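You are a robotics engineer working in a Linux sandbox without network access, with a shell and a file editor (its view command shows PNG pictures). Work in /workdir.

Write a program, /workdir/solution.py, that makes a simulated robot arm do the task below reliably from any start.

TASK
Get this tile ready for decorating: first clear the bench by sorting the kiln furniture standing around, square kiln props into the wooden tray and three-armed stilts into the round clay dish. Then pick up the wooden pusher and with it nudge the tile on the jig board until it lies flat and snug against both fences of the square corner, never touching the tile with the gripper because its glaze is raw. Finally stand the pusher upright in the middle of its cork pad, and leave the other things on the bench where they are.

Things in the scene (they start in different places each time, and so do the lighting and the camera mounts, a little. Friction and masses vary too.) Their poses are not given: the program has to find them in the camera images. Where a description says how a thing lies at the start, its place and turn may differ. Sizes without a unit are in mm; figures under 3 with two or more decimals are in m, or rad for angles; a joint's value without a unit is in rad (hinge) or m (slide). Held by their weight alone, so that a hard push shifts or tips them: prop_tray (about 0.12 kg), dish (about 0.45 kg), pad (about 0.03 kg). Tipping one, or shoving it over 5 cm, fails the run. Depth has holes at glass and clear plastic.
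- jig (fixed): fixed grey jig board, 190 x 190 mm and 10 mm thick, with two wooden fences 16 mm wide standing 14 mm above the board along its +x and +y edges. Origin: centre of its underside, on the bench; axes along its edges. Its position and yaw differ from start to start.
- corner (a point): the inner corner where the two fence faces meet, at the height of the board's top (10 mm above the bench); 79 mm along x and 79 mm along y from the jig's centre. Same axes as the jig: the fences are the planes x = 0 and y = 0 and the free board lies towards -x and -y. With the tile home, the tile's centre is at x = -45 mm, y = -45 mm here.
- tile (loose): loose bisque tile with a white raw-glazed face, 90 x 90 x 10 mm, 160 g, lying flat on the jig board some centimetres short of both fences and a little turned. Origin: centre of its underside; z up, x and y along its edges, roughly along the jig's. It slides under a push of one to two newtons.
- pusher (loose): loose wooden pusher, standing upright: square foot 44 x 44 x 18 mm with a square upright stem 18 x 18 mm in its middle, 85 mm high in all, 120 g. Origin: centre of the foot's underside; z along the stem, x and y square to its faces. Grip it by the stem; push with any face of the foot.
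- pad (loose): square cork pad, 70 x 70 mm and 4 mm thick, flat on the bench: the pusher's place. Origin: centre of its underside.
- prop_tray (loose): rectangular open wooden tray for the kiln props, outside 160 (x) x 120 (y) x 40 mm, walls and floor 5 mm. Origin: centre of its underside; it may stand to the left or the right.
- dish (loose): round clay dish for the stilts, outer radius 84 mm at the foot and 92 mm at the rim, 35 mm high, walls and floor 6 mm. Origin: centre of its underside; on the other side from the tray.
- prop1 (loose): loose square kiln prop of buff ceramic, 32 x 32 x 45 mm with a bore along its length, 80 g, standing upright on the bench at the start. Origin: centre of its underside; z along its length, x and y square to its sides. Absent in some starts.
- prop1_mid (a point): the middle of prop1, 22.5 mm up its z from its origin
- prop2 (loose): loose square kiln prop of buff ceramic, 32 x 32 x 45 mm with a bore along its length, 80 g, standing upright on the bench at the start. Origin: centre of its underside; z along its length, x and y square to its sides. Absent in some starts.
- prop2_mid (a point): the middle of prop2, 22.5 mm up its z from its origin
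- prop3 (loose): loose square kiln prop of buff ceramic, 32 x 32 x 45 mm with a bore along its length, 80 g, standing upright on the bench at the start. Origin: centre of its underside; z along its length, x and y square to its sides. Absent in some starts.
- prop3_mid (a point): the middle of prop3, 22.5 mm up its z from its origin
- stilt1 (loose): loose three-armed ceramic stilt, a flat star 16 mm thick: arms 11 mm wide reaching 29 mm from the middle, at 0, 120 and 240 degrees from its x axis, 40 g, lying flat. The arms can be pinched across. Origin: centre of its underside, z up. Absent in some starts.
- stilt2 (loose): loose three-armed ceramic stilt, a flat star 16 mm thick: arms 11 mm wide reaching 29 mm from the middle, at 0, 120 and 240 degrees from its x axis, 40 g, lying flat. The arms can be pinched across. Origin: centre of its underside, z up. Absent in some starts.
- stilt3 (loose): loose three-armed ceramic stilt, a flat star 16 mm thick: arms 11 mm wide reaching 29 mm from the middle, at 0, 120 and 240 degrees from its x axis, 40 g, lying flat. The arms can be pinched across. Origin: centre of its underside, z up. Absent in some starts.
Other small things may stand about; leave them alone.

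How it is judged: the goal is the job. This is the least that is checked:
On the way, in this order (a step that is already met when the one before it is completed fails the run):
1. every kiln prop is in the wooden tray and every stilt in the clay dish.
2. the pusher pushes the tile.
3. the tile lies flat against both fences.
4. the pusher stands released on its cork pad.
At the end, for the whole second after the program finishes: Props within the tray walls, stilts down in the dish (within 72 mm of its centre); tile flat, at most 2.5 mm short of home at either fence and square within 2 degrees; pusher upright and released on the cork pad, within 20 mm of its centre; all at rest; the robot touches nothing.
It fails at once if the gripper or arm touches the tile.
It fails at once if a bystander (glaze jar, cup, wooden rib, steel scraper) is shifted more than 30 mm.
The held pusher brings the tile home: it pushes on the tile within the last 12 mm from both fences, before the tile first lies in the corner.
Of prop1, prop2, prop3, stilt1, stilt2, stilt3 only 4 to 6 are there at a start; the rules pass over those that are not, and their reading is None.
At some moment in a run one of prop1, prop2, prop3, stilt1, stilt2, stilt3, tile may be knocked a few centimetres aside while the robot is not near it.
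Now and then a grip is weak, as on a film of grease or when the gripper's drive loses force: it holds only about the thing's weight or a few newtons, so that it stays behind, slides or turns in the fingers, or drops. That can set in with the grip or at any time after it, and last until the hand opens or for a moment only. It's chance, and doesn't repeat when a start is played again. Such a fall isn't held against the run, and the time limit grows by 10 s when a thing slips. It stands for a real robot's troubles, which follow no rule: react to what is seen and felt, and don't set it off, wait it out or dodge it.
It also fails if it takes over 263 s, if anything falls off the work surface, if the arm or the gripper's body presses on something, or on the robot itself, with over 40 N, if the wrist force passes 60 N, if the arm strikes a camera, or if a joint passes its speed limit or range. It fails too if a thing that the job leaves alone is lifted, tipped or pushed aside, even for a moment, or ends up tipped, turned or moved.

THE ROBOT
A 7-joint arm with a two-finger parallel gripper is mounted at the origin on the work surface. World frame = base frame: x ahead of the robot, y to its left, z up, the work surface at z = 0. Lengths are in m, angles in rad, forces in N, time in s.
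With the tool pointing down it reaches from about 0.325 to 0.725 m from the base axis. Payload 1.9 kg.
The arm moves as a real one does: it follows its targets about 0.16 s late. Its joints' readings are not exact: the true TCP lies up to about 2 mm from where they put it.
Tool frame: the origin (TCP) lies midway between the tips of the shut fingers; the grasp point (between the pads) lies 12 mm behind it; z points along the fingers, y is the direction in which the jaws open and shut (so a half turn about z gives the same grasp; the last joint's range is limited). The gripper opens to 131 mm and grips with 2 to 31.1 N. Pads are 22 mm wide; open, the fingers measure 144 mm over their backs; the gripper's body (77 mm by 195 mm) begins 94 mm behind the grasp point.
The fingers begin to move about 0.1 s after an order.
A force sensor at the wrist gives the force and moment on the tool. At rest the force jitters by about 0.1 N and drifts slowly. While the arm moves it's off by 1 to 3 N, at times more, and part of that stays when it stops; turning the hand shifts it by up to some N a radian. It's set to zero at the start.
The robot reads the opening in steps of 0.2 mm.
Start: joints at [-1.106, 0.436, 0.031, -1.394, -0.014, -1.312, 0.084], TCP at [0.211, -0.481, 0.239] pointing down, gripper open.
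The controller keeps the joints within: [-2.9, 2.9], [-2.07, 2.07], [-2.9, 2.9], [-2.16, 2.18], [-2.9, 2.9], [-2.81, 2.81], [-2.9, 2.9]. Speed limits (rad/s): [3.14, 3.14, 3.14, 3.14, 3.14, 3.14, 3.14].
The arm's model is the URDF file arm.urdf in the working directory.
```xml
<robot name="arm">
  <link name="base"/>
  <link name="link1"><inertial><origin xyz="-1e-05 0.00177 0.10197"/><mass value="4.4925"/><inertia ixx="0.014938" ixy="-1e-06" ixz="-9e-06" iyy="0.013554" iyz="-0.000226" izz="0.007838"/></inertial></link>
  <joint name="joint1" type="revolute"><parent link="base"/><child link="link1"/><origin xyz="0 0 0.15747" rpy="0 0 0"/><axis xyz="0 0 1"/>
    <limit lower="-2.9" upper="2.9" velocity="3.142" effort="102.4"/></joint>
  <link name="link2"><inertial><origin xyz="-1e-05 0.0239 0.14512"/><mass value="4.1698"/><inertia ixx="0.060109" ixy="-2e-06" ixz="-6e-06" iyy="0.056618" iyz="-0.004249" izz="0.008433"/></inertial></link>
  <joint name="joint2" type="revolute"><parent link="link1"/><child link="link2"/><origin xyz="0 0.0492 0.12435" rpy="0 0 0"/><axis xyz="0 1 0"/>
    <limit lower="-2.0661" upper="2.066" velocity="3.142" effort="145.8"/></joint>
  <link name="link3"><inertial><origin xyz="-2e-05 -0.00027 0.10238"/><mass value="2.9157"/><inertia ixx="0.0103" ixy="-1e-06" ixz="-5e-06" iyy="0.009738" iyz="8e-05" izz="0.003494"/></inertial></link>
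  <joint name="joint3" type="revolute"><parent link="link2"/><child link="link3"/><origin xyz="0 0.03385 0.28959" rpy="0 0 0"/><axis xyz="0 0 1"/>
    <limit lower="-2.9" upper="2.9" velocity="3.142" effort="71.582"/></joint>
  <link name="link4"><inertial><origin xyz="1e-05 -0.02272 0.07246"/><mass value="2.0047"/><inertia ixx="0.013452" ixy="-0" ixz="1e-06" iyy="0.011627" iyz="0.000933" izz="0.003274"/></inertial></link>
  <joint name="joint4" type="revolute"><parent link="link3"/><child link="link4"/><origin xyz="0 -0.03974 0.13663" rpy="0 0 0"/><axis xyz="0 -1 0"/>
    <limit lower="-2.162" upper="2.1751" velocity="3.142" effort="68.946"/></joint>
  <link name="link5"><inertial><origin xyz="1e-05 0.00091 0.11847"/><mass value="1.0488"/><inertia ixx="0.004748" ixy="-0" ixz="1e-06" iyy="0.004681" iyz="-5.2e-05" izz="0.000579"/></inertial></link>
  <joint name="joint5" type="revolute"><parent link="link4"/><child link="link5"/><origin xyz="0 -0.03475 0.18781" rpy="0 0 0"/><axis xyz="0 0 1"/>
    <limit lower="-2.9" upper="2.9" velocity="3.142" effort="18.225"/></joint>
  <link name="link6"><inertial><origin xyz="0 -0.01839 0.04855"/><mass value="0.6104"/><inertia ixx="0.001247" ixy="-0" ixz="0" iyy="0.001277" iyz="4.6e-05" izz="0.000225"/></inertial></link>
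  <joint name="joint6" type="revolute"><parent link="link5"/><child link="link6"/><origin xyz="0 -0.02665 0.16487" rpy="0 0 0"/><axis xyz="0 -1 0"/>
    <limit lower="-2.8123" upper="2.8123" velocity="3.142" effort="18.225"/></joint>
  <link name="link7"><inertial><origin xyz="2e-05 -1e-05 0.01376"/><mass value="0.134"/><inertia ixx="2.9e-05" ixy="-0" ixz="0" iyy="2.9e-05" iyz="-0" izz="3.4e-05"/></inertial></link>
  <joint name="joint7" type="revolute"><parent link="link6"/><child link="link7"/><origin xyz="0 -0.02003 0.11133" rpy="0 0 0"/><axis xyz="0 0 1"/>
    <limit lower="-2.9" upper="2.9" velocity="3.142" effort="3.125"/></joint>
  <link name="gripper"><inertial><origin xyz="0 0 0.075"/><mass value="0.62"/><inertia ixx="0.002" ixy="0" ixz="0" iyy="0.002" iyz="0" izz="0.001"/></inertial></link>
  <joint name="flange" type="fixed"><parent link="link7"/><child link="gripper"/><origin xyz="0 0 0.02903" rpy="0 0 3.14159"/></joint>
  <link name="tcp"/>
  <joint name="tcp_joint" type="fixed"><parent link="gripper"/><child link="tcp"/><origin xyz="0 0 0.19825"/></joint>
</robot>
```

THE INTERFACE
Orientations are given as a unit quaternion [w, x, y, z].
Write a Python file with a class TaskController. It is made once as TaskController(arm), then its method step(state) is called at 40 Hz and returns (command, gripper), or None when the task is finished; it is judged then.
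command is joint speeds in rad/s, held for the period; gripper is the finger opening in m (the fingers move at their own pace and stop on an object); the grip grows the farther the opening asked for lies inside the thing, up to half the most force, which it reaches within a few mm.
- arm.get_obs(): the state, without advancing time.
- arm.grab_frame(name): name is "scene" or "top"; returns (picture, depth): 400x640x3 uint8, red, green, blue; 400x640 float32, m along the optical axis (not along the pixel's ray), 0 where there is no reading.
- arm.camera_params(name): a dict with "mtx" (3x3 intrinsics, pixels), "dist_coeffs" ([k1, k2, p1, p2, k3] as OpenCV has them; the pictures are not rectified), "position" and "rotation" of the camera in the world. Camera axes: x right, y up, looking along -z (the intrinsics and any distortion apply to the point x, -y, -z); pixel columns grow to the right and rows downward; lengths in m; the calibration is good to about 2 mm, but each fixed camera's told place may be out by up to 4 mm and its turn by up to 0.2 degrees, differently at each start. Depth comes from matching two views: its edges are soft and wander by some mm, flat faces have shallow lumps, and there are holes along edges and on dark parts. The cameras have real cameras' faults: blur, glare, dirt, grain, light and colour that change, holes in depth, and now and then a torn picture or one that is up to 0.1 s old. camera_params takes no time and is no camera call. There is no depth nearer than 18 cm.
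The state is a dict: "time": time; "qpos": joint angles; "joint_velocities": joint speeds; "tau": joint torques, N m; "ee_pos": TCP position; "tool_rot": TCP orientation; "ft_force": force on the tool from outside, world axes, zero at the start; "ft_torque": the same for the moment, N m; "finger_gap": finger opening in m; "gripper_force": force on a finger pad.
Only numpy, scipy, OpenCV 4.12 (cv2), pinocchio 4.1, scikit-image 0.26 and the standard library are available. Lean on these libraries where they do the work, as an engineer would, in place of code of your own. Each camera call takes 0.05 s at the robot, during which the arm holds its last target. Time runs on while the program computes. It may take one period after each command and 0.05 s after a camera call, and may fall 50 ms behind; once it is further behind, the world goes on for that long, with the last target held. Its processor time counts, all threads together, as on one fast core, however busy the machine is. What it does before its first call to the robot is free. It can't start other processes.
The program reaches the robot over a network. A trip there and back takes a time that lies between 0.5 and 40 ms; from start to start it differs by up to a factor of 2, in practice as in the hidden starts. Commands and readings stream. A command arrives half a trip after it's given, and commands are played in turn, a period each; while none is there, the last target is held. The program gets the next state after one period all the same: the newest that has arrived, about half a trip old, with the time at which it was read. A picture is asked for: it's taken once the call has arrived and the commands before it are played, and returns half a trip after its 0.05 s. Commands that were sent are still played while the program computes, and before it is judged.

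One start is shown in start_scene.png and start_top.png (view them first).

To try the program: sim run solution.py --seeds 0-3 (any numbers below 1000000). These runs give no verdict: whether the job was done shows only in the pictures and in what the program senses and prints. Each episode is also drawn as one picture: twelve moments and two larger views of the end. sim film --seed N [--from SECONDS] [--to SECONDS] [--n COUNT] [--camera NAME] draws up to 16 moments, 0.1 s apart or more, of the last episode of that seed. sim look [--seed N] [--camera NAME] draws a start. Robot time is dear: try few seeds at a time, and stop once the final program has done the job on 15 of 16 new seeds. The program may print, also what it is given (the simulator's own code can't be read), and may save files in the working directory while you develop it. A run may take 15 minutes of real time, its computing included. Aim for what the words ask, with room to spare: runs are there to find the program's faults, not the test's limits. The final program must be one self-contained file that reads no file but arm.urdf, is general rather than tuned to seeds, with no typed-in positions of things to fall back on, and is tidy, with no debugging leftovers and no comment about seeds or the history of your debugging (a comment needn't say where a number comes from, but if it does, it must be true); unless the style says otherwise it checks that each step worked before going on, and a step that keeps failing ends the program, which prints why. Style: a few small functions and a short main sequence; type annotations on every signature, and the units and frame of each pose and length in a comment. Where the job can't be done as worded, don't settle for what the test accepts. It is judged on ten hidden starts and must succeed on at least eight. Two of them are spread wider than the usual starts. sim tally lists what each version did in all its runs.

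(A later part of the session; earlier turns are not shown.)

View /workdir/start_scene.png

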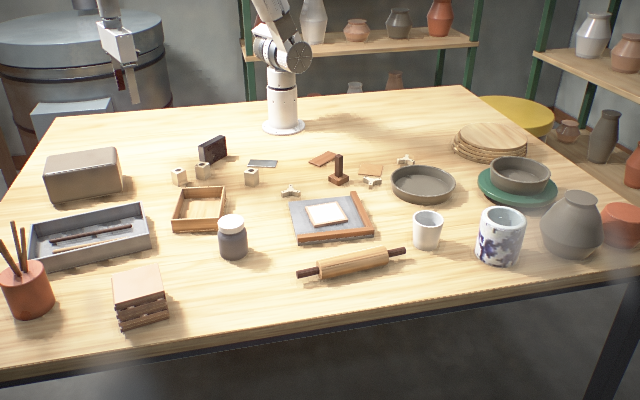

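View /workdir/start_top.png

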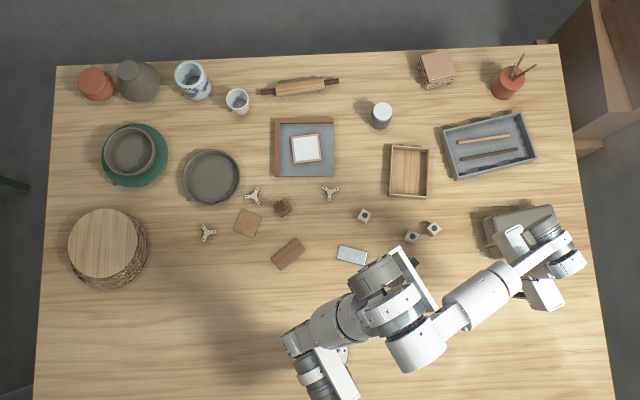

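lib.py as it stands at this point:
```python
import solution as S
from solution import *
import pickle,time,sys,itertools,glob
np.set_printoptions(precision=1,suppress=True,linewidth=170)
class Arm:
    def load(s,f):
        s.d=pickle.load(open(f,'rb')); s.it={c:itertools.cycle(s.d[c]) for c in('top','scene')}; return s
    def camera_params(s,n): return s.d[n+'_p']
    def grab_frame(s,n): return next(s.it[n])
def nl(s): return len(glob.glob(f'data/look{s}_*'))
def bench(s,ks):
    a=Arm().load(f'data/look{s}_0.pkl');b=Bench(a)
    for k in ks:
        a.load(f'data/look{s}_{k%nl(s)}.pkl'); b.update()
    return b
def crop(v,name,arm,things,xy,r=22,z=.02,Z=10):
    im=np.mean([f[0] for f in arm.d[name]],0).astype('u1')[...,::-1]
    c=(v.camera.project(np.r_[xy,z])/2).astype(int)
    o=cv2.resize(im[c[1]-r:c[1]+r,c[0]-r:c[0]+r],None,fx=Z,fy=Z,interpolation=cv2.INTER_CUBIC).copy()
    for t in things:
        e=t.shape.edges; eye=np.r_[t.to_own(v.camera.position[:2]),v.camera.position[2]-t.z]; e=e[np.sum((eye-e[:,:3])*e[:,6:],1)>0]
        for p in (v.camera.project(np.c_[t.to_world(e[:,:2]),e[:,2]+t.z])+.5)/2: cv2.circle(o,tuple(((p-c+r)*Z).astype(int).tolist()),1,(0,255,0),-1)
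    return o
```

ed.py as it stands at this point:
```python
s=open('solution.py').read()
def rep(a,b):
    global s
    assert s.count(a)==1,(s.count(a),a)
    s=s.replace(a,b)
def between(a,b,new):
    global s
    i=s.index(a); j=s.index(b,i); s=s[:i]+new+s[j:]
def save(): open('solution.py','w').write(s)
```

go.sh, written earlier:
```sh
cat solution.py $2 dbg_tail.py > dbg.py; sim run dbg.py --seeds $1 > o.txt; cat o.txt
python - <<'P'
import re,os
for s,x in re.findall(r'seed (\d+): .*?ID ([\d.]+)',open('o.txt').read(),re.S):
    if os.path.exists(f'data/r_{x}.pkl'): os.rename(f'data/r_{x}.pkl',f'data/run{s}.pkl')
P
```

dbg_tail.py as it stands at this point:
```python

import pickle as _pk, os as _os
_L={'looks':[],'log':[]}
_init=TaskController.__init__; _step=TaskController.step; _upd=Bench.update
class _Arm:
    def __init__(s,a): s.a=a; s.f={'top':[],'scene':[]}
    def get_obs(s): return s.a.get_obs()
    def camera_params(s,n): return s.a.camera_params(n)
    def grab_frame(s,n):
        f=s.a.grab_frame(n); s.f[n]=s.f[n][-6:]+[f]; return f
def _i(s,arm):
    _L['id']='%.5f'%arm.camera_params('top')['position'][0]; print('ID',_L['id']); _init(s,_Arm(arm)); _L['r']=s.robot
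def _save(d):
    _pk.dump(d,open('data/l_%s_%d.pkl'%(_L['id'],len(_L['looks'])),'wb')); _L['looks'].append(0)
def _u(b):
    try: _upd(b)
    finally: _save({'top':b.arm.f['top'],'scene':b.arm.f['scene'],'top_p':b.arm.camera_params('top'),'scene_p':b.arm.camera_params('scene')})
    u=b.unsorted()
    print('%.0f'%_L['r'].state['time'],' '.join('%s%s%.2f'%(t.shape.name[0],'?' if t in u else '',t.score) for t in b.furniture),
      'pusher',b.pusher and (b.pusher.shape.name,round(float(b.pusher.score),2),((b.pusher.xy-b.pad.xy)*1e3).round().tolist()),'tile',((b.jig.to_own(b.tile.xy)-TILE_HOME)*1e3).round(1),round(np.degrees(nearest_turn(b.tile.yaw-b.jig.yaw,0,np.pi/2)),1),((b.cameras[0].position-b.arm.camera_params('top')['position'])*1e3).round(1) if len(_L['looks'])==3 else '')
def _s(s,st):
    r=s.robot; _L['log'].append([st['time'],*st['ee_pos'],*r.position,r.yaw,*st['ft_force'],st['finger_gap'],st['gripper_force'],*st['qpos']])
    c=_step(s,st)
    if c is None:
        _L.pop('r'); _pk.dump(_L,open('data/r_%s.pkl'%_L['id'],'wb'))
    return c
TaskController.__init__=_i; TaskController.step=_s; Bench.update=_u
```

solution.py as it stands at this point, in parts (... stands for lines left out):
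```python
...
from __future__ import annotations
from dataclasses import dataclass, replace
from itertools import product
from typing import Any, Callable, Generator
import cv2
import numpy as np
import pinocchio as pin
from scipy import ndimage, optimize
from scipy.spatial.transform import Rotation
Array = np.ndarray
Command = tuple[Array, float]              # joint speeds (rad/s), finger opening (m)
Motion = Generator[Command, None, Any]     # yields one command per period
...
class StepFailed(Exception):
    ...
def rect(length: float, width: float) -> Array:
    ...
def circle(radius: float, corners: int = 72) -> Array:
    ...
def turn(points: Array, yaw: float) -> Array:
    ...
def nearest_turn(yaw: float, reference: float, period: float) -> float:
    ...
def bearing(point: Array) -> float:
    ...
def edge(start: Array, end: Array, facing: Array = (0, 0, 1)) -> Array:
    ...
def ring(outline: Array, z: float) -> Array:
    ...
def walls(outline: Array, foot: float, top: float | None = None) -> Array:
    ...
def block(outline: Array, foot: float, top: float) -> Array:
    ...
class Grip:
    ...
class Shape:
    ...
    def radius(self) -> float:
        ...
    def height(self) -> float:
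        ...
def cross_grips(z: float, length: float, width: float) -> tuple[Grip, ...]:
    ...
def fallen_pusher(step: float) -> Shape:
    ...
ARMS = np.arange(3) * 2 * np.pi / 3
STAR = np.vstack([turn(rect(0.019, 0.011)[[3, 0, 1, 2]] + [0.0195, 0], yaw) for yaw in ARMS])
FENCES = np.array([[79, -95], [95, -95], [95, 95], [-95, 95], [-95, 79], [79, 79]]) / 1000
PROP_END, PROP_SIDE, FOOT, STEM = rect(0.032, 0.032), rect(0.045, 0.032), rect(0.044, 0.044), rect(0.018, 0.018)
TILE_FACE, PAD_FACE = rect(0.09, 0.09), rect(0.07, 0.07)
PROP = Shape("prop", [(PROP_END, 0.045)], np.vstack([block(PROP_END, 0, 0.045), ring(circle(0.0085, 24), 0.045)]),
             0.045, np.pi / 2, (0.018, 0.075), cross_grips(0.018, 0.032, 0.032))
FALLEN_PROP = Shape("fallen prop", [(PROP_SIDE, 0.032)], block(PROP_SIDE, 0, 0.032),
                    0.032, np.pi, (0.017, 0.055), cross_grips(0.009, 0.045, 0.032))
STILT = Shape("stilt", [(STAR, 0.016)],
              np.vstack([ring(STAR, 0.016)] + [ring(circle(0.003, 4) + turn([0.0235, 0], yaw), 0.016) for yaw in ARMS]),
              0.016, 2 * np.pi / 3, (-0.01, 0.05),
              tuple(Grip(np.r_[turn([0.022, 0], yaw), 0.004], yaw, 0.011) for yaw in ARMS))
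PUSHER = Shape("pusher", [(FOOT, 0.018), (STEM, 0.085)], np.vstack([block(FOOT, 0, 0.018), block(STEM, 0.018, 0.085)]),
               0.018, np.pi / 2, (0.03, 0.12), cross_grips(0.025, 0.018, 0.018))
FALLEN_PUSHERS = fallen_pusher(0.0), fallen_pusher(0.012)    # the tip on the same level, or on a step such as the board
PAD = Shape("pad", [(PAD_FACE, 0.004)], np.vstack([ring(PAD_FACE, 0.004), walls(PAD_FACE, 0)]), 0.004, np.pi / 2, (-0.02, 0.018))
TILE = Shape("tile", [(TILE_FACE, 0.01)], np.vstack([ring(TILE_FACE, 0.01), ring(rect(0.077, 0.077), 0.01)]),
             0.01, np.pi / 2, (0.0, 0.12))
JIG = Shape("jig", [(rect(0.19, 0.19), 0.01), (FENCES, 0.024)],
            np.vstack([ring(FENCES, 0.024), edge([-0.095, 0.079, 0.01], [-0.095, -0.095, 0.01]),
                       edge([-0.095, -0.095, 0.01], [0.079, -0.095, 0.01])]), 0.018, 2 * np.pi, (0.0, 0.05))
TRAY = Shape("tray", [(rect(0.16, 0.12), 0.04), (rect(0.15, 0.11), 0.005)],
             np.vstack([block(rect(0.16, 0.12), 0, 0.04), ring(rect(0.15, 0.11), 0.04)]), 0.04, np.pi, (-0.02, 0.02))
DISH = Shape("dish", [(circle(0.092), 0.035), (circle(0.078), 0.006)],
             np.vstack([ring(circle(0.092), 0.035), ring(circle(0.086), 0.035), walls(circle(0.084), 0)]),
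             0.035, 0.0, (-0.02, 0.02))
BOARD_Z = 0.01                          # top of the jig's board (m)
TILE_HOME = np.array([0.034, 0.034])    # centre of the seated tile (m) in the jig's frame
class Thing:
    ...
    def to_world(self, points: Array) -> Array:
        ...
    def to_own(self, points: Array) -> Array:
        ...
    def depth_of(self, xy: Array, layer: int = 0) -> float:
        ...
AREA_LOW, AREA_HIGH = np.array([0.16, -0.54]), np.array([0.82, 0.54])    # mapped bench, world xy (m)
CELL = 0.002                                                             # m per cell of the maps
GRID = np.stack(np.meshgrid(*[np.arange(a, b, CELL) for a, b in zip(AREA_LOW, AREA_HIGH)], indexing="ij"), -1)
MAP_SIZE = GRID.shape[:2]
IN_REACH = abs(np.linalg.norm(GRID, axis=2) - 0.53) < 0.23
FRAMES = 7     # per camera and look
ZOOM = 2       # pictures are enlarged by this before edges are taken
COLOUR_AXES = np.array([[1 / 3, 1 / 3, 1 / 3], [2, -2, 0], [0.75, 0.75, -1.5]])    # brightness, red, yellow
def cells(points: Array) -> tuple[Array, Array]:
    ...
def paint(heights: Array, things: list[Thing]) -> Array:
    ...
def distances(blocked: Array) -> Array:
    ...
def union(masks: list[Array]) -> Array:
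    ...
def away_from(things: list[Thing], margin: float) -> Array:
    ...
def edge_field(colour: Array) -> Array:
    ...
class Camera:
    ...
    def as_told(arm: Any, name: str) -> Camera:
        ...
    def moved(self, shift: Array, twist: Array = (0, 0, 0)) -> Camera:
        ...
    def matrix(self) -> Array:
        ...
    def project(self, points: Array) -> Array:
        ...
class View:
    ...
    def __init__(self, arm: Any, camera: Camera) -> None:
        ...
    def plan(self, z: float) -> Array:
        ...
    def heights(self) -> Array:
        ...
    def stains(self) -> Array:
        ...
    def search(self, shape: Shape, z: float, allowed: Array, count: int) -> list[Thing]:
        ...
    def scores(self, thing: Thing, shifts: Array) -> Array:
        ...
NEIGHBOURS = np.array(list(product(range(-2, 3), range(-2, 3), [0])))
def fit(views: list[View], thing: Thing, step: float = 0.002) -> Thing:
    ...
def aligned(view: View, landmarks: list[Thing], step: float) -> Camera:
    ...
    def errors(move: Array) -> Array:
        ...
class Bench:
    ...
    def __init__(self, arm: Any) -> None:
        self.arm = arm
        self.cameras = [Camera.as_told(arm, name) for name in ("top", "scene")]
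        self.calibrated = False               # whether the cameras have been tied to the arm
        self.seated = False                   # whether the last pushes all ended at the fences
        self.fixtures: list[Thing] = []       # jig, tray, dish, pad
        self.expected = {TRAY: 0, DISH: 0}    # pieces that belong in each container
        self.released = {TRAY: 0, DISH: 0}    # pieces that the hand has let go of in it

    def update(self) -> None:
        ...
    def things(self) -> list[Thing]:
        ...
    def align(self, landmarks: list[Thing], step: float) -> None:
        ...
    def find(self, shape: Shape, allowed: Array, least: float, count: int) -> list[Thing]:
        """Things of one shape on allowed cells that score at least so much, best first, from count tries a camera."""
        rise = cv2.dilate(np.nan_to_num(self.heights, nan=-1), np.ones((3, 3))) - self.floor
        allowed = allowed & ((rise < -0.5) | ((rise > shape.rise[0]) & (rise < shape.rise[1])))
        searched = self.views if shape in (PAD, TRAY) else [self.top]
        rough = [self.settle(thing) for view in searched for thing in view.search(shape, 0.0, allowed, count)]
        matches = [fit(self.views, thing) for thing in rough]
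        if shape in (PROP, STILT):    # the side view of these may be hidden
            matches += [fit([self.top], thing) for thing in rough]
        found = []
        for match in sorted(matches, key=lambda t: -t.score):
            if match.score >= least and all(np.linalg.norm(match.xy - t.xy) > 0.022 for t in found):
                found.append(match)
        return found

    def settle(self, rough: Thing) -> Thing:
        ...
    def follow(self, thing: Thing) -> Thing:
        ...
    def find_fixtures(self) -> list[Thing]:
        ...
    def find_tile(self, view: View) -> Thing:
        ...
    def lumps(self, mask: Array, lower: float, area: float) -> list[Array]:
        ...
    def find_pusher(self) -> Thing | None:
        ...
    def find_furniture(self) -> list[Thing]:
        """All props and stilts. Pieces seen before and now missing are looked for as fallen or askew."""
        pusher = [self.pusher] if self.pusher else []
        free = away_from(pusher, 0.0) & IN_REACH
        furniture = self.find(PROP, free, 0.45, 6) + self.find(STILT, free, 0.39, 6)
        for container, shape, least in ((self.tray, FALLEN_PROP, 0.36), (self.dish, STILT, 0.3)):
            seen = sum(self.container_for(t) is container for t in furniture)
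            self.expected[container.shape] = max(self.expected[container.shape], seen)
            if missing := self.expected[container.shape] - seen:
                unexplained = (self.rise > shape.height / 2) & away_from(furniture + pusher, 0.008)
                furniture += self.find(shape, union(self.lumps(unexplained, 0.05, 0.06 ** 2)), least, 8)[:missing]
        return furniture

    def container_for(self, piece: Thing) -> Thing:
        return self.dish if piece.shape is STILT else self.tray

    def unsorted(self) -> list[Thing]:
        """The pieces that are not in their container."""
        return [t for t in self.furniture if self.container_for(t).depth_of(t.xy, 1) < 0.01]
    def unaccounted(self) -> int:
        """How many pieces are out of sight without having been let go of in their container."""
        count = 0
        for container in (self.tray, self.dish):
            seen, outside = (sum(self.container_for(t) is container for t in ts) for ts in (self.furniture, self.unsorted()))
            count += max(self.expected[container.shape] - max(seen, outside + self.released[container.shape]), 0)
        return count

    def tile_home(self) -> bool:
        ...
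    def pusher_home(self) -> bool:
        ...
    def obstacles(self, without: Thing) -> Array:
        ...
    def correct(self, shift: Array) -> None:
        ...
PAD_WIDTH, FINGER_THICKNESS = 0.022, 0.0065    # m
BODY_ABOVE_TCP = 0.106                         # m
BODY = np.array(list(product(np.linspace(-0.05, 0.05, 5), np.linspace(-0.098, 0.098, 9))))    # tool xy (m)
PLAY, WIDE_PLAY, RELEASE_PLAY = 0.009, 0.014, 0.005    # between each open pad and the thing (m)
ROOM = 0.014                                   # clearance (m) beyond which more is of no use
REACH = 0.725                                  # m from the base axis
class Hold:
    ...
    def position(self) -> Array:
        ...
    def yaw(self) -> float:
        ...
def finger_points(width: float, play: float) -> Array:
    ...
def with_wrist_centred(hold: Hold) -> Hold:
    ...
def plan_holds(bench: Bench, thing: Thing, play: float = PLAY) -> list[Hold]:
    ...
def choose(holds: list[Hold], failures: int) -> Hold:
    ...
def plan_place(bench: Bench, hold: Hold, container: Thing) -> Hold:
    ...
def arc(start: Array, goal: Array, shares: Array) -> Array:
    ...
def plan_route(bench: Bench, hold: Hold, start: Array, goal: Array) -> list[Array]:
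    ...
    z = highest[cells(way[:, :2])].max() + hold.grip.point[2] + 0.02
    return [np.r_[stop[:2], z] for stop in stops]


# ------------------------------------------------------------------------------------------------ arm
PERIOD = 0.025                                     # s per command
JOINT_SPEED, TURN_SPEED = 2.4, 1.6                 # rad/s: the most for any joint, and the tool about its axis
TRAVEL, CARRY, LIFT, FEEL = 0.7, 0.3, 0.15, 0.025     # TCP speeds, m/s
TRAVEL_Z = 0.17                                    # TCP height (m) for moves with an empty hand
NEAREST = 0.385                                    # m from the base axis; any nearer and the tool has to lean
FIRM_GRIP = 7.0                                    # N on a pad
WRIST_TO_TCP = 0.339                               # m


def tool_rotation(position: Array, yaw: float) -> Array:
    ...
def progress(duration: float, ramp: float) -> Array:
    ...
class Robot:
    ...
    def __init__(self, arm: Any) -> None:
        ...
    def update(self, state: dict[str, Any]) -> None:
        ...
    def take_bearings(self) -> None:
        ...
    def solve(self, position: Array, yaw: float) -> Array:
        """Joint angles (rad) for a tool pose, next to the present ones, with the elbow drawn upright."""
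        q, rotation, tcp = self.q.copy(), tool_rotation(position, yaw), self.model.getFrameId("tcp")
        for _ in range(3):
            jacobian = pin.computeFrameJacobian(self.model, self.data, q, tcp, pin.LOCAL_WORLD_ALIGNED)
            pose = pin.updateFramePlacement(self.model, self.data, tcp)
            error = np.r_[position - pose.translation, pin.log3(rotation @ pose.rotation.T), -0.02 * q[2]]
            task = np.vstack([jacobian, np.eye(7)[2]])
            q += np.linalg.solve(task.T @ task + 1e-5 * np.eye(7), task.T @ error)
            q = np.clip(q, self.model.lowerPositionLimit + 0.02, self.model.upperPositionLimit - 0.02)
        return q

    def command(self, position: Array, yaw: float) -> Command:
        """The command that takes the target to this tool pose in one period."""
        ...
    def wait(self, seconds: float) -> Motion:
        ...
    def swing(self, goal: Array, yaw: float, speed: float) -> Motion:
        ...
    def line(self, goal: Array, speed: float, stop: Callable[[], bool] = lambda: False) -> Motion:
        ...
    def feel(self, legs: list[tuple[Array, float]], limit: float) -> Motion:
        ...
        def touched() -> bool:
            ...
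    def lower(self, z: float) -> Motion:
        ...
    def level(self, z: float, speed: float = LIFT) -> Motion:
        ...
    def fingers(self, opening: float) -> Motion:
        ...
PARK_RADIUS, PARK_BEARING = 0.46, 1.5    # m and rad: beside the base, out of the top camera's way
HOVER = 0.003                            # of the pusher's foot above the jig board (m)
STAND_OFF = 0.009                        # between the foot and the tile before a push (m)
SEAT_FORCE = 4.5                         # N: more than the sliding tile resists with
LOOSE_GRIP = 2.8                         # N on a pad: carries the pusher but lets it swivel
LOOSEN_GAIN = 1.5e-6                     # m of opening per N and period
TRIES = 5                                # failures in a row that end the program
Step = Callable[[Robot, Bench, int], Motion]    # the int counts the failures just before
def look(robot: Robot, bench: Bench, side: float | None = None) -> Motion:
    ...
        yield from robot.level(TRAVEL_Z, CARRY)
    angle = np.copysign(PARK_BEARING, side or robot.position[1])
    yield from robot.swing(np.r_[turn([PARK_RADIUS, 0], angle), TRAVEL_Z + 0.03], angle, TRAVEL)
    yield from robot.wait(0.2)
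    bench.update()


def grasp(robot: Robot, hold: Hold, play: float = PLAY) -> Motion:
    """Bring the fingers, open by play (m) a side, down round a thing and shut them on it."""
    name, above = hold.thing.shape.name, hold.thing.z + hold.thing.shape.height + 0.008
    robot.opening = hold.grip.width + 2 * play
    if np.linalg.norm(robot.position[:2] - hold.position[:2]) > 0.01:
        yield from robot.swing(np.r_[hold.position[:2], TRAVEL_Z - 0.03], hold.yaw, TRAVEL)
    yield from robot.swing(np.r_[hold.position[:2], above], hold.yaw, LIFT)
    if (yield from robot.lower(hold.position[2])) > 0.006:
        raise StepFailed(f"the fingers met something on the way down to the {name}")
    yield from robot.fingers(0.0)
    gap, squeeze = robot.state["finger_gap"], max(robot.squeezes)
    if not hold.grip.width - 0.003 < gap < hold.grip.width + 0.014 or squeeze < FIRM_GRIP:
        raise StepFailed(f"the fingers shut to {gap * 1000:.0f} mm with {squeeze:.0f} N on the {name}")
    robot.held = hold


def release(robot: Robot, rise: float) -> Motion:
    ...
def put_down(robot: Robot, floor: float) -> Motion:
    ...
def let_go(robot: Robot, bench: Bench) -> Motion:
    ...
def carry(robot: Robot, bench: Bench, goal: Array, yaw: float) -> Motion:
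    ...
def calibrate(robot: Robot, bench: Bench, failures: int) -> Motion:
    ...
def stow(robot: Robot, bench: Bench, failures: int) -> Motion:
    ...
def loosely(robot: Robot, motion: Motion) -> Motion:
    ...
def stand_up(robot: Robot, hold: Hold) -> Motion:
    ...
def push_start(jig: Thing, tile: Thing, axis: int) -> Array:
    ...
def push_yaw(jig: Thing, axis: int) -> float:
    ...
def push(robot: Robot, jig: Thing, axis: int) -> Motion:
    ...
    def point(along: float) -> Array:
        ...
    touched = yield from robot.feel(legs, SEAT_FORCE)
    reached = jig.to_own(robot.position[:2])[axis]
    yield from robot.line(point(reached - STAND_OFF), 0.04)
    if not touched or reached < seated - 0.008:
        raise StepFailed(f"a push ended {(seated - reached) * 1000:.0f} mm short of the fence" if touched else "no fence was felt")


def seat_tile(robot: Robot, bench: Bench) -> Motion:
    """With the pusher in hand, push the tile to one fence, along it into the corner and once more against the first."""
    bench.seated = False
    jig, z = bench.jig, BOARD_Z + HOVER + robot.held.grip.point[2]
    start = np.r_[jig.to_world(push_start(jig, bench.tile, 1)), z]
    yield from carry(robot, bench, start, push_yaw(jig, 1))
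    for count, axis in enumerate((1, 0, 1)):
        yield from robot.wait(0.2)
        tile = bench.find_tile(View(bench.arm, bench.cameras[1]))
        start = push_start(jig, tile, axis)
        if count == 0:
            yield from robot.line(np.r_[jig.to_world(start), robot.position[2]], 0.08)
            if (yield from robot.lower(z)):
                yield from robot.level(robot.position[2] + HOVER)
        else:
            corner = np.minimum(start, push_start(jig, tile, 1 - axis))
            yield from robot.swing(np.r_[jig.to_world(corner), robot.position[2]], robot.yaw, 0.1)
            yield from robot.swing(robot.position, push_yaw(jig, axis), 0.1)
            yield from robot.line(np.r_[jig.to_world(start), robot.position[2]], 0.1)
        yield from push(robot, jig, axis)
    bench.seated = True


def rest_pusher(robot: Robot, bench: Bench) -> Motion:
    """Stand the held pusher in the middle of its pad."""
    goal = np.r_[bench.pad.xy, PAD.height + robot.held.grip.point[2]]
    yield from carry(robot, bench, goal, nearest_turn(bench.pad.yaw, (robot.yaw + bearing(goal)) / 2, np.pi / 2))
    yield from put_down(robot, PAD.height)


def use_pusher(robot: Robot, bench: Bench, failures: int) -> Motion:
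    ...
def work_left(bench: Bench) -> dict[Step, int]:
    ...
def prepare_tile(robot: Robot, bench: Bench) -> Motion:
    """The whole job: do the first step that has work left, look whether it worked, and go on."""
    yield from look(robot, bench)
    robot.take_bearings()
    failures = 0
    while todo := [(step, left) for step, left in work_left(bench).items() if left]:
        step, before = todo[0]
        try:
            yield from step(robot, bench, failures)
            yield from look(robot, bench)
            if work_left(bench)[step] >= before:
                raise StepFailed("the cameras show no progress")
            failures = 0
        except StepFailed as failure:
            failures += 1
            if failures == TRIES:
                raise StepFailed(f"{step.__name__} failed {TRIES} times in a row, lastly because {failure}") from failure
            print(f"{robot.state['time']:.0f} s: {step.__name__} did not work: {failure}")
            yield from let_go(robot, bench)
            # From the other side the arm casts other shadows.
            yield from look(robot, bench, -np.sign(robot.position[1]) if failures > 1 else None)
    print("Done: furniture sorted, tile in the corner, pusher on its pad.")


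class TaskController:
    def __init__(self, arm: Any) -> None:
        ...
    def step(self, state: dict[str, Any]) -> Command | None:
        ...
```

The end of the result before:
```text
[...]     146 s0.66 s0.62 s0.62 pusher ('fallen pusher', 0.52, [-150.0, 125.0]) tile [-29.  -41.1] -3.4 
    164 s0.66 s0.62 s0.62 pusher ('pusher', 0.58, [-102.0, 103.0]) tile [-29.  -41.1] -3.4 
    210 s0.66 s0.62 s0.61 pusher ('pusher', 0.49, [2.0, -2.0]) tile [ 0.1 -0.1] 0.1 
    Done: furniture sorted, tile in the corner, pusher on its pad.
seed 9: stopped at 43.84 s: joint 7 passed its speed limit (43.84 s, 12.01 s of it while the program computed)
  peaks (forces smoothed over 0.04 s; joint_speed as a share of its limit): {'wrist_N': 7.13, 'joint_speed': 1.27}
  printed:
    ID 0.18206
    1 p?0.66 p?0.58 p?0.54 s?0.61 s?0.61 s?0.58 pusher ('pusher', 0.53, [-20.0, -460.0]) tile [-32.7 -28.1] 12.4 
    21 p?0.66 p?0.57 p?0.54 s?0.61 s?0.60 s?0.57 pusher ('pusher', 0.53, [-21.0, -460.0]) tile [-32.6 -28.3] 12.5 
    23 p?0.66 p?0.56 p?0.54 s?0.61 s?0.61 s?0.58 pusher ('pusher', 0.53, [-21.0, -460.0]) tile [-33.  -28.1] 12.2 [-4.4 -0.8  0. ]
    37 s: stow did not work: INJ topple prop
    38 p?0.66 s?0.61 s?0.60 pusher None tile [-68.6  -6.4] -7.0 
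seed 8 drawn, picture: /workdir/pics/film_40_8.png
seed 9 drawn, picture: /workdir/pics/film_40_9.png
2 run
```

```bash
cd /workdir; sim film --seed 9 --from 28 --to 43.8 --n 12; python - <<'E'
from lib import *
# offline: joint ranges and speeds over the workspace with the program's own IK
class A:
    def get_obs(s): return dict(qpos=[-1.106,0.436,0.031,-1.394,-0.014,-1.312,0.084],ee_pos=[.211,-.481,.239],tool_rot=[0,.837,-.547,0],finger_gap=.13)
r=Robot(A());rng=np.random.default_rng(0);V=[];Q=[];E=[]
for k in range(250):
    th=rng.uniform(-1.5,1.5);g=np.r_[turn([rng.choice([.31,.35,.45,.6,.72,.74]),0],th),rng.choice([.004,.05,.14,.17])]
    for v,_ in r.swing(g,th+rng.uniform(-2.3,2.3),.7): V.append(v);Q.append(r.q)
    pin.framesForwardKinematics(r.model,r.data,r.q);E.append(np.linalg.norm(r.data.oMf[r.model.getFrameId('tcp')].translation-g))
np.set_printoptions(precision=2)
print(np.abs(V).max(0),np.min(Q,0),np.max(Q,0),max(E))
E
```

```text
picture: /workdir/pics/part_2_9.png
[1.94 1.55 0.07 2.4  0.29 2.11 1.79] [-1.4   0.2  -0.   -2.12 -0.01 -1.73 -2.23] [ 1.57  1.21  0.03 -0.25  0.03 -0.5   2.38] 1.4314032853472573e-10
```

View /workdir/pics/part_2_9.png

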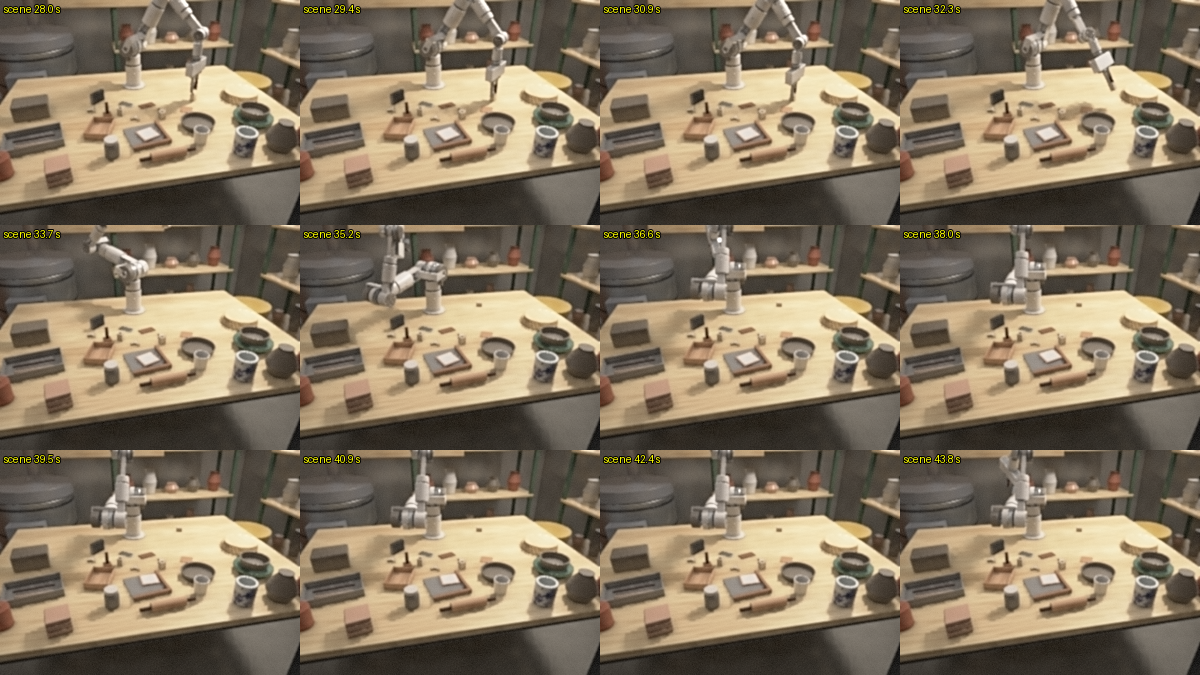

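```bash
cd /workdir; python - <<'E'
from ed import *
rep('''self.model.upperPositionLimit - 0.02)
        return q
''','''self.model.upperPositionLimit - 0.02)
        if np.linalg.norm(error[:6]) > 0.001 or abs(q - self.q).max() > 0.25:
            raise StepFailed("the arm cannot reach that far")
        return q
''')
rep("= 0.7, 0.3, 0.15, 0.025 ","= 0.7, 0.3, 0.15, 0.033 ")
rep("name, above = hold.thing.shape.name, hold.thing.z + hold.thing.shape.height + 0.008","name = hold.thing.shape.name\n    above = hold.thing.z + max(hold.thing.shape.height, PROP.height) + 0.008    # a prop may have been knocked this way")
rep("np.linalg.norm(match.xy - t.xy) > 0.022","np.linalg.norm(match.xy - t.xy) > 0.028")
rep('''            self.expected[container.shape] = max(self.expected[container.shape], seen)
            if missing := self.expected[container.shape] - seen:
                unexplained = (self.rise > shape.height / 2) & away_from(furniture + pusher, 0.008)
                furniture += self.find(shape, union(self.lumps(unexplained, 0.05, 0.06 ** 2)), least, 8)[:missing]
''','''            self.counts[container.shape].append(seen)
            if (missing := self.expected(container) - seen) > 0:
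                unexplained = (self.rise > shape.height / 2) & away_from(furniture + pusher, 0.008)
                where = union(self.lumps(unexplained, 0.05, 0.06 ** 2) + [unexplained & ~away_from([container], 0.0)])
                furniture += self.find(shape, where, least, 8)[:missing]
''')
rep('''        self.expected = {TRAY: 0, DISH: 0}    # pieces that belong in each container
''','''        self.counts = {TRAY: [0], DISH: [0]}  # for each container and look: pieces seen that belong in it
''')
rep('''    def container_for(''','''    def expected(self, container: Thing) -> int:
        """How many pieces belong in a container: the most that two looks have shown."""
        return sorted(self.counts[container.shape])[-2]

    def container_for(''')
rep("max(self.expected[container.shape] - max(seen","max(self.expected(container) - max(seen")
between("def look(","def grasp(",'''def park(robot: Robot, side: float) -> Motion:
    """Rise and swing out of the top camera's way, to the left for a positive side, else to the right."""
    if robot.position[2] < TRAVEL_Z:
        yield from robot.level(TRAVEL_Z, CARRY)
    angle = np.copysign(PARK_BEARING, side)
    yield from robot.swing(np.r_[turn([PARK_RADIUS, 0], angle), TRAVEL_Z + 0.03], angle, TRAVEL)
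    yield from robot.wait(0.2)


def look(robot: Robot, bench: Bench, far_side: bool = False) -> Motion:
    """Park and look at the bench. If that fails, try from the other side, where the arm casts other shadows."""
    yield from park(robot, -robot.position[1] if far_side else robot.position[1])
    try:
        bench.update()
    except StepFailed:
        yield from park(robot, -robot.position[1])
        bench.update()


''')
rep('''            # From the other side the arm casts other shadows.
            yield from look(robot, bench, -np.sign(robot.position[1]) if failures > 1 else None)
''','''            yield from look(robot, bench, far_side=failures > 1)
''')
between("def seat_tile(","def rest_pusher",'''def come_down(robot: Robot, xy: Array) -> Motion:
    """Bring the held pusher to a point (m, world frame) and lower it until it hovers over the jig's board."""
    yield from robot.line(np.r_[xy, robot.position[2]], 0.08)
    short = yield from robot.lower(BOARD_Z + HOVER + robot.held.grip.point[2])
    if short > 0.006:
        raise StepFailed("the pusher met something on the way down to the board")
    if short:
        yield from robot.level(robot.position[2] + HOVER)


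def go_round(robot: Robot, jig: Thing, tile: Thing, axis: int) -> Motion:
    """Take the hovering pusher round the tile's free corner to the start of a push along this axis."""
    start, z = push_start(jig, tile, axis), robot.position[2]
    yield from robot.line(np.r_[jig.to_world(np.minimum(start, push_start(jig, tile, 1 - axis))), z], 0.1)
    yield from robot.swing(robot.position, push_yaw(jig, axis), 0.1)
    yield from robot.line(np.r_[jig.to_world(start), z], 0.1)


def seat_tile(robot: Robot, bench: Bench) -> Motion:
    """With the pusher in hand, push the tile to one fence, along it into the corner and once more against the first."""
    bench.seated, jig = False, bench.jig
    starts = [jig.to_world(push_start(jig, bench.tile, axis)) for axis in (0, 1)]
    room = distances(paint(bench.clutter, [bench.tray, bench.dish]) > 0)
    first = int(room[cells(starts[1])] > min(PUSHER.radius, room[cells(starts[0])]))    # along y if there is room
    yield from carry(robot, bench, np.r_[starts[first], BOARD_Z + HOVER + robot.held.grip.point[2]], push_yaw(jig, first))
    for count, axis in enumerate((first, 1 - first, first)):
        yield from robot.wait(0.2)
        tile = bench.find_tile(View(bench.arm, bench.cameras[1]))    # the arm hides it from above
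        yield from go_round(robot, jig, tile, axis) if count else come_down(robot, jig.to_world(push_start(jig, tile, axis)))
        yield from push(robot, jig, axis)
    bench.seated = True


''')
save()
E
rm -f data/look{2,3,5,18,19,9}_*; sed -i 's/def _save(d):/def _save(d):/' dbg_tail.py; time bash go.sh 100-107
```

```text
seed 100: ran (128.36 s, 13.66 s of it while the program computed)
  peaks (forces smoothed over 0.04 s; joint_speed as a share of its limit): {'wrist_N': 5.75, 'joint_speed': 0.52}
  printed:
    ID 0.19998
    1 p?0.64 s?0.66 s?0.66 s?0.64 pusher ('pusher', 0.54, [-24.0, 121.0]) tile [-26.5 -36.1] 11.3 
    20 p?0.67 s?0.66 s?0.65 s?0.63 pusher ('pusher', 0.54, [-24.0, 121.0]) tile [ -3.9 -16.7] 5.5 
    22 p?0.67 s?0.66 s?0.65 s?0.63 pusher ('pusher', 0.54, [-24.0, 121.0]) tile [ -3.9 -16.9] 5.5 [2.4 6.5 0. ]
    36 p0.67 s?0.66 s?0.65 s?0.63 pusher ('pusher', 0.54, [-24.0, 121.0]) tile [ -3.9 -16.9] 5.5 
    52 p0.67 s0.68 s?0.65 s?0.63 pusher ('pusher', 0.53, [-24.0, 121.0]) tile [ -4.1 -16.8] 5.5 
    67 p0.67 s0.68 s?0.64 s0.64 pusher ('pusher', 0.53, [-24.0, 121.0]) tile [ -4.1 -16.8] 5.5 
    86 p0.67 s0.68 s0.65 s0.63 pusher ('pusher', 0.53, [-24.0, 121.0]) tile [ -3.9 -16.9] 5.5 
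    125 p0.67 s0.68 s0.65 s0.63 pusher ('pusher', 0.41, [-1.0, -1.0]) tile [0.4 0.6] -0.3 
    Done: furniture sorted, tile in the corner, pusher on its pad.
seed 101: ran (152.9 s, 14.53 s of it while the program computed)
  peaks (forces smoothed over 0.04 s; joint_speed as a share of its limit): {'wrist_N': 5.96, 'joint_speed': 0.51}
  printed:
    ID 0.18902
    1 p?0.70 p?0.65 p?0.60 s?0.69 s?0.66 pusher ('pusher', 0.48, [-40.0, 369.0]) tile [-43.7 -27.8] -4.1 
    20 p?0.69 p?0.64 p?0.60 s?0.69 s?0.66 pusher ('pusher', 0.49, [-39.0, 369.0]) tile [-43.3 -27.8] -4.1 
    22 p?0.69 p?0.64 p?0.60 s?0.69 s?0.66 pusher ('pusher', 0.49, [-39.0, 369.0]) tile [-43.3 -27.6] -4.1 [-0.7  1.2  0. ]
    38 p?0.64 p?0.60 p0.59 s?0.69 s?0.66 pusher ('pusher', 0.49, [-39.0, 369.0]) tile [-43.3 -27.6] -4.1 
    54 p0.63 p?0.60 p0.60 s?0.69 s?0.66 pusher ('pusher', 0.48, [-39.0, 369.0]) tile [-43.3 -27.6] -4.1 
    72 p0.64 p0.61 p0.60 s?0.69 s?0.66 pusher ('pusher', 0.48, [-39.0, 369.0]) tile [-43.3 -27.6] -4.1 
    87 p0.64 p0.61 p0.60 s0.69 s?0.66 pusher ('pusher', 0.49, [-39.0, 369.0]) tile [-43.3 -27.6] -4.1 
    107 p0.64 p0.61 p0.60 s0.69 s0.65 pusher ('pusher', 0.49, [-39.0, 369.0]) tile [-43.3 -27.6] -4.1 
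    150 p0.64 p0.61 p0.60 s0.69 s0.65 pusher ('pusher', 0.48, [-2.0, 0.0]) tile [ 0.  -0.3] -0.2 
    Done: furniture sorted, tile in the corner, pusher on its pad.
seed 102: ran (175.28 s, 16.16 s of it while the program computed)
  peaks (forces smoothed over 0.04 s; joint_speed as a share of its limit): {'wrist_N': 6.0, 'joint_speed': 0.52}
  printed:
    ID 0.18211
    1 p?0.62 p?0.62 p?0.58 s?0.68 s?0.66 s?0.64 pusher ('pusher', 0.54, [-36.0, -280.0]) tile [-34. -39.] 2.1 
    21 p?0.62 p?0.62 p?0.58 s?0.68 s?0.67 s?0.64 pusher ('pusher', 0.54, [-36.0, -280.0]) tile [-33.9 -39. ] 2.0 
    23 p?0.63 p?0.62 p?0.58 s?0.68 s?0.67 s?0.64 pusher ('pusher', 0.54, [-36.0, -280.0]) tile [-34.  -39.1] 2.0 [-3.6 -2.9  0. ]
    39 p0.63 p?0.61 p?0.61 s?0.67 s?0.67 s?0.64 pusher ('pusher', 0.53, [-36.0, -280.0]) tile [-34.  -39.1] 2.0 
    57 p0.65 p0.64 p?0.62 s?0.67 s?0.67 s?0.64 pusher ('pusher', 0.54, [-36.0, -280.0]) tile [-34.  -39.1] 2.0 
    75 p0.66 p0.65 p0.60 s?0.67 s?0.67 s?0.64 pusher ('pusher', 0.55, [-36.0, -280.0]) tile [-34.  -39.1] 2.0 
    92 p0.67 p0.65 p0.59 s?0.67 s0.66 s?0.64 pusher ('pusher', 0.55, [-36.0, -280.0]) tile [-34.  -39.1] 2.0 
    112 p0.67 p0.65 p0.59 s0.67 s?0.67 s0.65 pusher ('pusher', 0.55, [-36.0, -280.0]) tile [-34.  -39.1] 2.0 
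    131 p0.67 p0.65 p0.59 s0.69 s0.67 s0.66 pusher ('pusher', 0.55, [-36.0, -280.0]) tile [-34.  -39.1] 2.0 
    172 p0.67 p0.65 p0.60 s0.69 s0.68 s0.66 pusher ('pusher', 0.54, [-0.0, -1.0]) tile [-0.8  0.6] 0.4 
    Done: furniture sorted, tile in the corner, pusher on its pad.
seed 103: ran (133.65 s, 14.1 s of it while the program computed)
  peaks (forces smoothed over 0.04 s; joint_speed as a share of its limit): {'wrist_N': 5.86, 'joint_speed': 0.51}
  printed:
    ID 0.19420
    1 p?0.64 p?0.63 p?0.62 s?0.66 pusher ('pusher', 0.54, [-16.0, -347.0]) tile [-28.  -48.9] 4.9 
    21 p?0.66 p?0.64 p?0.62 s?0.66 pusher ('pusher', 0.58, [-18.0, -346.0]) tile [-28.3 -48.5] 4.8 
    23 p?0.66 p?0.65 p?0.62 s?0.59 pusher ('pusher', 0.58, [-17.0, -346.0]) tile [-28.2 -48.5] 4.8 [-1.1 -7.4  0. ]
    38 p?0.65 p0.64 p?0.62 s?0.59 pusher ('pusher', 0.58, [-17.0, -346.0]) tile [-27.8 -48.6] 4.9 
    56 p0.65 p?0.65 p0.61 s?0.59 pusher ('pusher', 0.58, [-17.0, -346.0]) tile [-28.2 -48.5] 4.8 
    71 p0.67 p0.66 p0.63 s?0.59 pusher ('pusher', 0.58, [-17.0, -346.0]) tile [-28.2 -48.5] 4.8 
    88 p0.66 p0.64 p0.62 s0.66 pusher ('pusher', 0.54, [-16.0, -347.0]) tile [-27.8 -48.6] 4.9 
    131 p0.67 p0.65 p0.63 s0.65 pusher ('pusher', 0.47, [1.0, -1.0]) tile [ 1.1 -1.1] -0.1 
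    Done: furniture sorted, tile in the corner, pusher on its pad.
seed 104: ran (168.63 s, 15.85 s of it while the program computed)
  peaks (forces smoothed over 0.04 s; joint_speed as a share of its limit): {'wrist_N': 5.67, 'joint_speed': 0.51}
  printed:
    ID 0.20711
    1 p?0.66 p?0.61 p?0.60 s?0.67 s?0.65 s?0.64 pusher ('pusher', 0.56, [-5.0, 510.0]) tile [-42. -32.] -2.5 
    21 p?0.66 p?0.61 p?0.59 s?0.68 s?0.65 s?0.63 pusher ('pusher', 0.56, [-5.0, 510.0]) tile [-41. -32.] -2.5 
    23 p?0.66 p?0.61 p?0.59 s?0.68 s?0.66 s?0.63 pusher ('pusher', 0.56, [-5.0, 510.0]) tile [-41.1 -32.1] -2.5 [5.2 0.4 0. ]
    40 p?0.66 p0.61 p?0.61 s?0.67 s?0.66 s?0.64 pusher ('pusher', 0.56, [-5.0, 510.0]) tile [-41.1 -32.1] -2.5 
    54 p0.65 p?0.60 p0.60 s?0.67 s?0.66 s?0.64 pusher ('pusher', 0.56, [-5.0, 510.0]) tile [-41.1 -32. ] -2.5 
    70 p0.65 p0.63 p0.63 s?0.67 s?0.66 s?0.64 pusher ('pusher', 0.56, [-5.0, 510.0]) tile [-41.1 -32.1] -2.5 
    87 p0.65 p0.63 p0.63 s?0.68 s0.67 s?0.66 pusher ('pusher', 0.56, [-5.0, 510.0]) tile [-41.1 -32. ] -2.5 
    104 p0.65 p0.63 p0.63 s0.69 s?0.68 s0.67 pusher ('pusher', 0.56, [-5.0, 510.0]) tile [-41.1 -32. ] -2.5 
    122 p0.65 p0.63 p0.63 s0.69 s0.67 s0.66 pusher ('pusher', 0.56, [-5.0, 510.0]) tile [-41.1 -32.1] -2.5 
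    166 p0.65 p0.63 p0.63 s0.69 s0.67 s0.67 pusher ('pusher', 0.52, [-3.0, 1.0]) tile [0.6 0.1] 0.1 
    Done: furniture sorted, tile in the corner, pusher on its pad.
seed 105: ran (148.42 s, 14.8 s of it while the program computed)
  peaks (forces smoothed over 0.04 s; joint_speed as a share of its limit): {'wrist_N': 5.85, 'joint_speed': 0.51}
  printed:
    ID 0.17805
    1 p?0.59 p?0.56 p?0.52 s?0.61 s?0.55 pusher ('pusher', 0.48, [166.0, -201.0]) tile [-41.3 -45.7] 1.5 
    21 p?0.57 p?0.57 p?0.52 s?0.62 s?0.55 pusher ('pusher', 0.48, [167.0, -201.0]) tile [-41.2 -45.7] 1.5 
    23 p?0.57 p?0.57 p?0.53 s?0.61 s?0.55 pusher ('pusher', 0.48, [167.0, -201.0]) tile [-41.1 -45.9] 1.6 [-6.1 -6.3  0. ]
    40 p0.59 p?0.57 p?0.55 s?0.61 s?0.55 pusher ('pusher', 0.48, [167.0, -201.0]) tile [-41.1 -45.9] 1.6 
    55 p0.59 p0.59 p?0.57 s?0.61 s?0.55 pusher ('pusher', 0.48, [167.0, -201.0]) tile [-41.1 -45.9] 1.6 
    72 p0.59 p0.59 p0.59 s?0.61 s?0.55 pusher ('pusher', 0.48, [167.0, -201.0]) tile [-41.1 -45.9] 1.6 
    86 p0.59 p0.59 p0.58 s0.71 s?0.62 pusher ('pusher', 0.48, [167.0, -201.0]) tile [-41.1 -45.7] 1.5 
    101 p0.59 p0.59 p0.58 s0.71 s0.66 pusher ('pusher', 0.48, [167.0, -201.0]) tile [-41.1 -45.9] 1.6 
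    145 p0.59 p0.59 p0.59 s0.71 s0.66 pusher ('pusher', 0.5, [2.0, -1.0]) tile [-1.  -0.4] 0.7 
    Done: furniture sorted, tile in the corner, pusher on its pad.
seed 106: ran (174.52 s, 16.1 s of it while the program computed)
  peaks (forces smoothed over 0.04 s; joint_speed as a share of its limit): {'wrist_N': 5.7, 'joint_speed': 0.52}
  printed:
    ID 0.18081
    1 p?0.67 p?0.63 p?0.63 s?0.66 s?0.61 s?0.61 pusher ('pusher', 0.52, [7.0, -136.0]) tile [-27.  -47.5] -9.2 
    21 p?0.67 p?0.65 p?0.63 s?0.67 s?0.61 s?0.61 pusher ('pusher', 0.52, [8.0, -136.0]) tile [-26.7 -47.5] -9.1 
    23 p?0.67 p?0.65 p?0.63 s?0.66 s?0.61 s?0.61 pusher ('pusher', 0.51, [7.0, -136.0]) tile [-26.5 -47.3] -8.8 [0.2 3.5 0. ]
    40 p0.69 p?0.65 p?0.63 s?0.66 s?0.61 s?0.61 pusher ('pusher', 0.52, [8.0, -137.0]) tile [-26.5 -47.3] -8.8 
    58 p0.69 p0.63 p?0.59 s?0.66 s?0.61 s?0.61 pusher ('pusher', 0.52, [8.0, -137.0]) tile [-26.5 -47.3] -8.8 
    76 p0.69 p0.63 p?0.59 s0.71 s?0.61 s?0.61 pusher ('pusher', 0.52, [8.0, -137.0]) tile [-26.5 -47.3] -8.8 
    95 p0.69 p0.64 p?0.60 s0.71 s0.70 s?0.61 pusher ('pusher', 0.52, [7.0, -137.0]) tile [-26.5 -47.3] -8.8 
    113 p0.69 p0.64 p?0.59 s0.71 s0.70 s0.70 pusher ('pusher', 0.52, [8.0, -136.0]) tile [-26.5 -47.3] -8.8 
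    130 p0.69 p0.64 p0.64 s0.71 s0.70 s0.70 pusher ('pusher', 0.52, [8.0, -136.0]) tile [-26.5 -47.3] -8.8 
    171 p0.69 p0.64 p0.63 s0.71 s0.70 s0.70 pusher ('pusher', 0.48, [0.0, -1.0]) tile [-0.1 -0.6] 0.1 
    Done: furniture sorted, tile in the corner, pusher on its pad.
seed 107: ran (163.32 s, 15.96 s of it while the program computed)
  peaks (forces smoothed over 0.04 s; joint_speed as a share of its limit): {'wrist_N': 5.91, 'joint_speed': 0.51}
  printed:
    ID 0.17706
    1 p?0.64 p?0.62 p?0.61 s?0.65 s?0.64 s?0.63 pusher ('pusher', 0.51, [164.0, 434.0]) tile [-38.8 -49.1] 14.4 
    20 p?0.64 p?0.62 p?0.62 s?0.65 s?0.64 s?0.63 pusher ('pusher', 0.51, [164.0, 433.0]) tile [-38.5 -49.5] 14.4 
    23 p?0.64 p?0.63 p?0.62 s?0.65 s?0.64 s?0.63 pusher ('pusher', 0.52, [164.0, 433.0]) tile [-38.4 -49.4] 14.4 [-1.4  6.8  0. ]
    36 p0.66 p?0.64 p?0.61 s?0.65 s?0.64 s?0.63 pusher ('pusher', 0.52, [164.0, 433.0]) tile [-38.4 -49.4] 14.4 
    55 p0.63 p0.61 p?0.61 s?0.65 s?0.64 s?0.63 pusher ('pusher', 0.52, [164.0, 433.0]) tile [-38.4 -49.4] 14.4 
    70 p0.64 p0.63 p0.60 s?0.65 s?0.64 s?0.63 pusher ('pusher', 0.51, [164.0, 433.0]) tile [-38.4 -49.4] 14.4 
    87 p0.64 p0.63 p0.60 s0.69 s?0.66 s?0.65 pusher ('pusher', 0.51, [164.0, 433.0]) tile [-38.5 -49.5] 14.1 
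    102 p0.64 p0.63 p0.60 s0.69 s?0.65 s0.63 pusher ('pusher', 0.51, [164.0, 433.0]) tile [-38.5 -49.5] 14.1 
    116 p0.64 p0.63 p0.60 s0.69 s0.67 s0.63 pusher ('pusher', 0.51, [164.0, 433.0]) tile [-38.5 -49.5] 14.1 
    160 p0.64 p0.63 p0.60 s0.65 s0.64 s0.63 pusher ('pusher', 0.42, [-3.0, 2.0]) tile [-0.1 -0.9] 0.4 
    Done: furniture sorted, tile in the corner, pusher on its pad.
seed 100 drawn, picture: /workdir/pics/film_48_100.png
seed 101 drawn, picture: /workdir/pics/film_48_101.png
seed 102 drawn, picture: /workdir/pics/film_48_102.png
seed 103 drawn, picture: /workdir/pics/film_48_103.png
seed 104 drawn, picture: /workdir/pics/film_48_104.png
seed 105 drawn, picture: /workdir/pics/film_48_105.png
seed 106 drawn, picture: /workdir/pics/film_48_106.png
seed 107 drawn, picture: /workdir/pics/film_48_107.png
8 run

real	7m17.954s
user	0m0.066s
sys	0m0.012s
```

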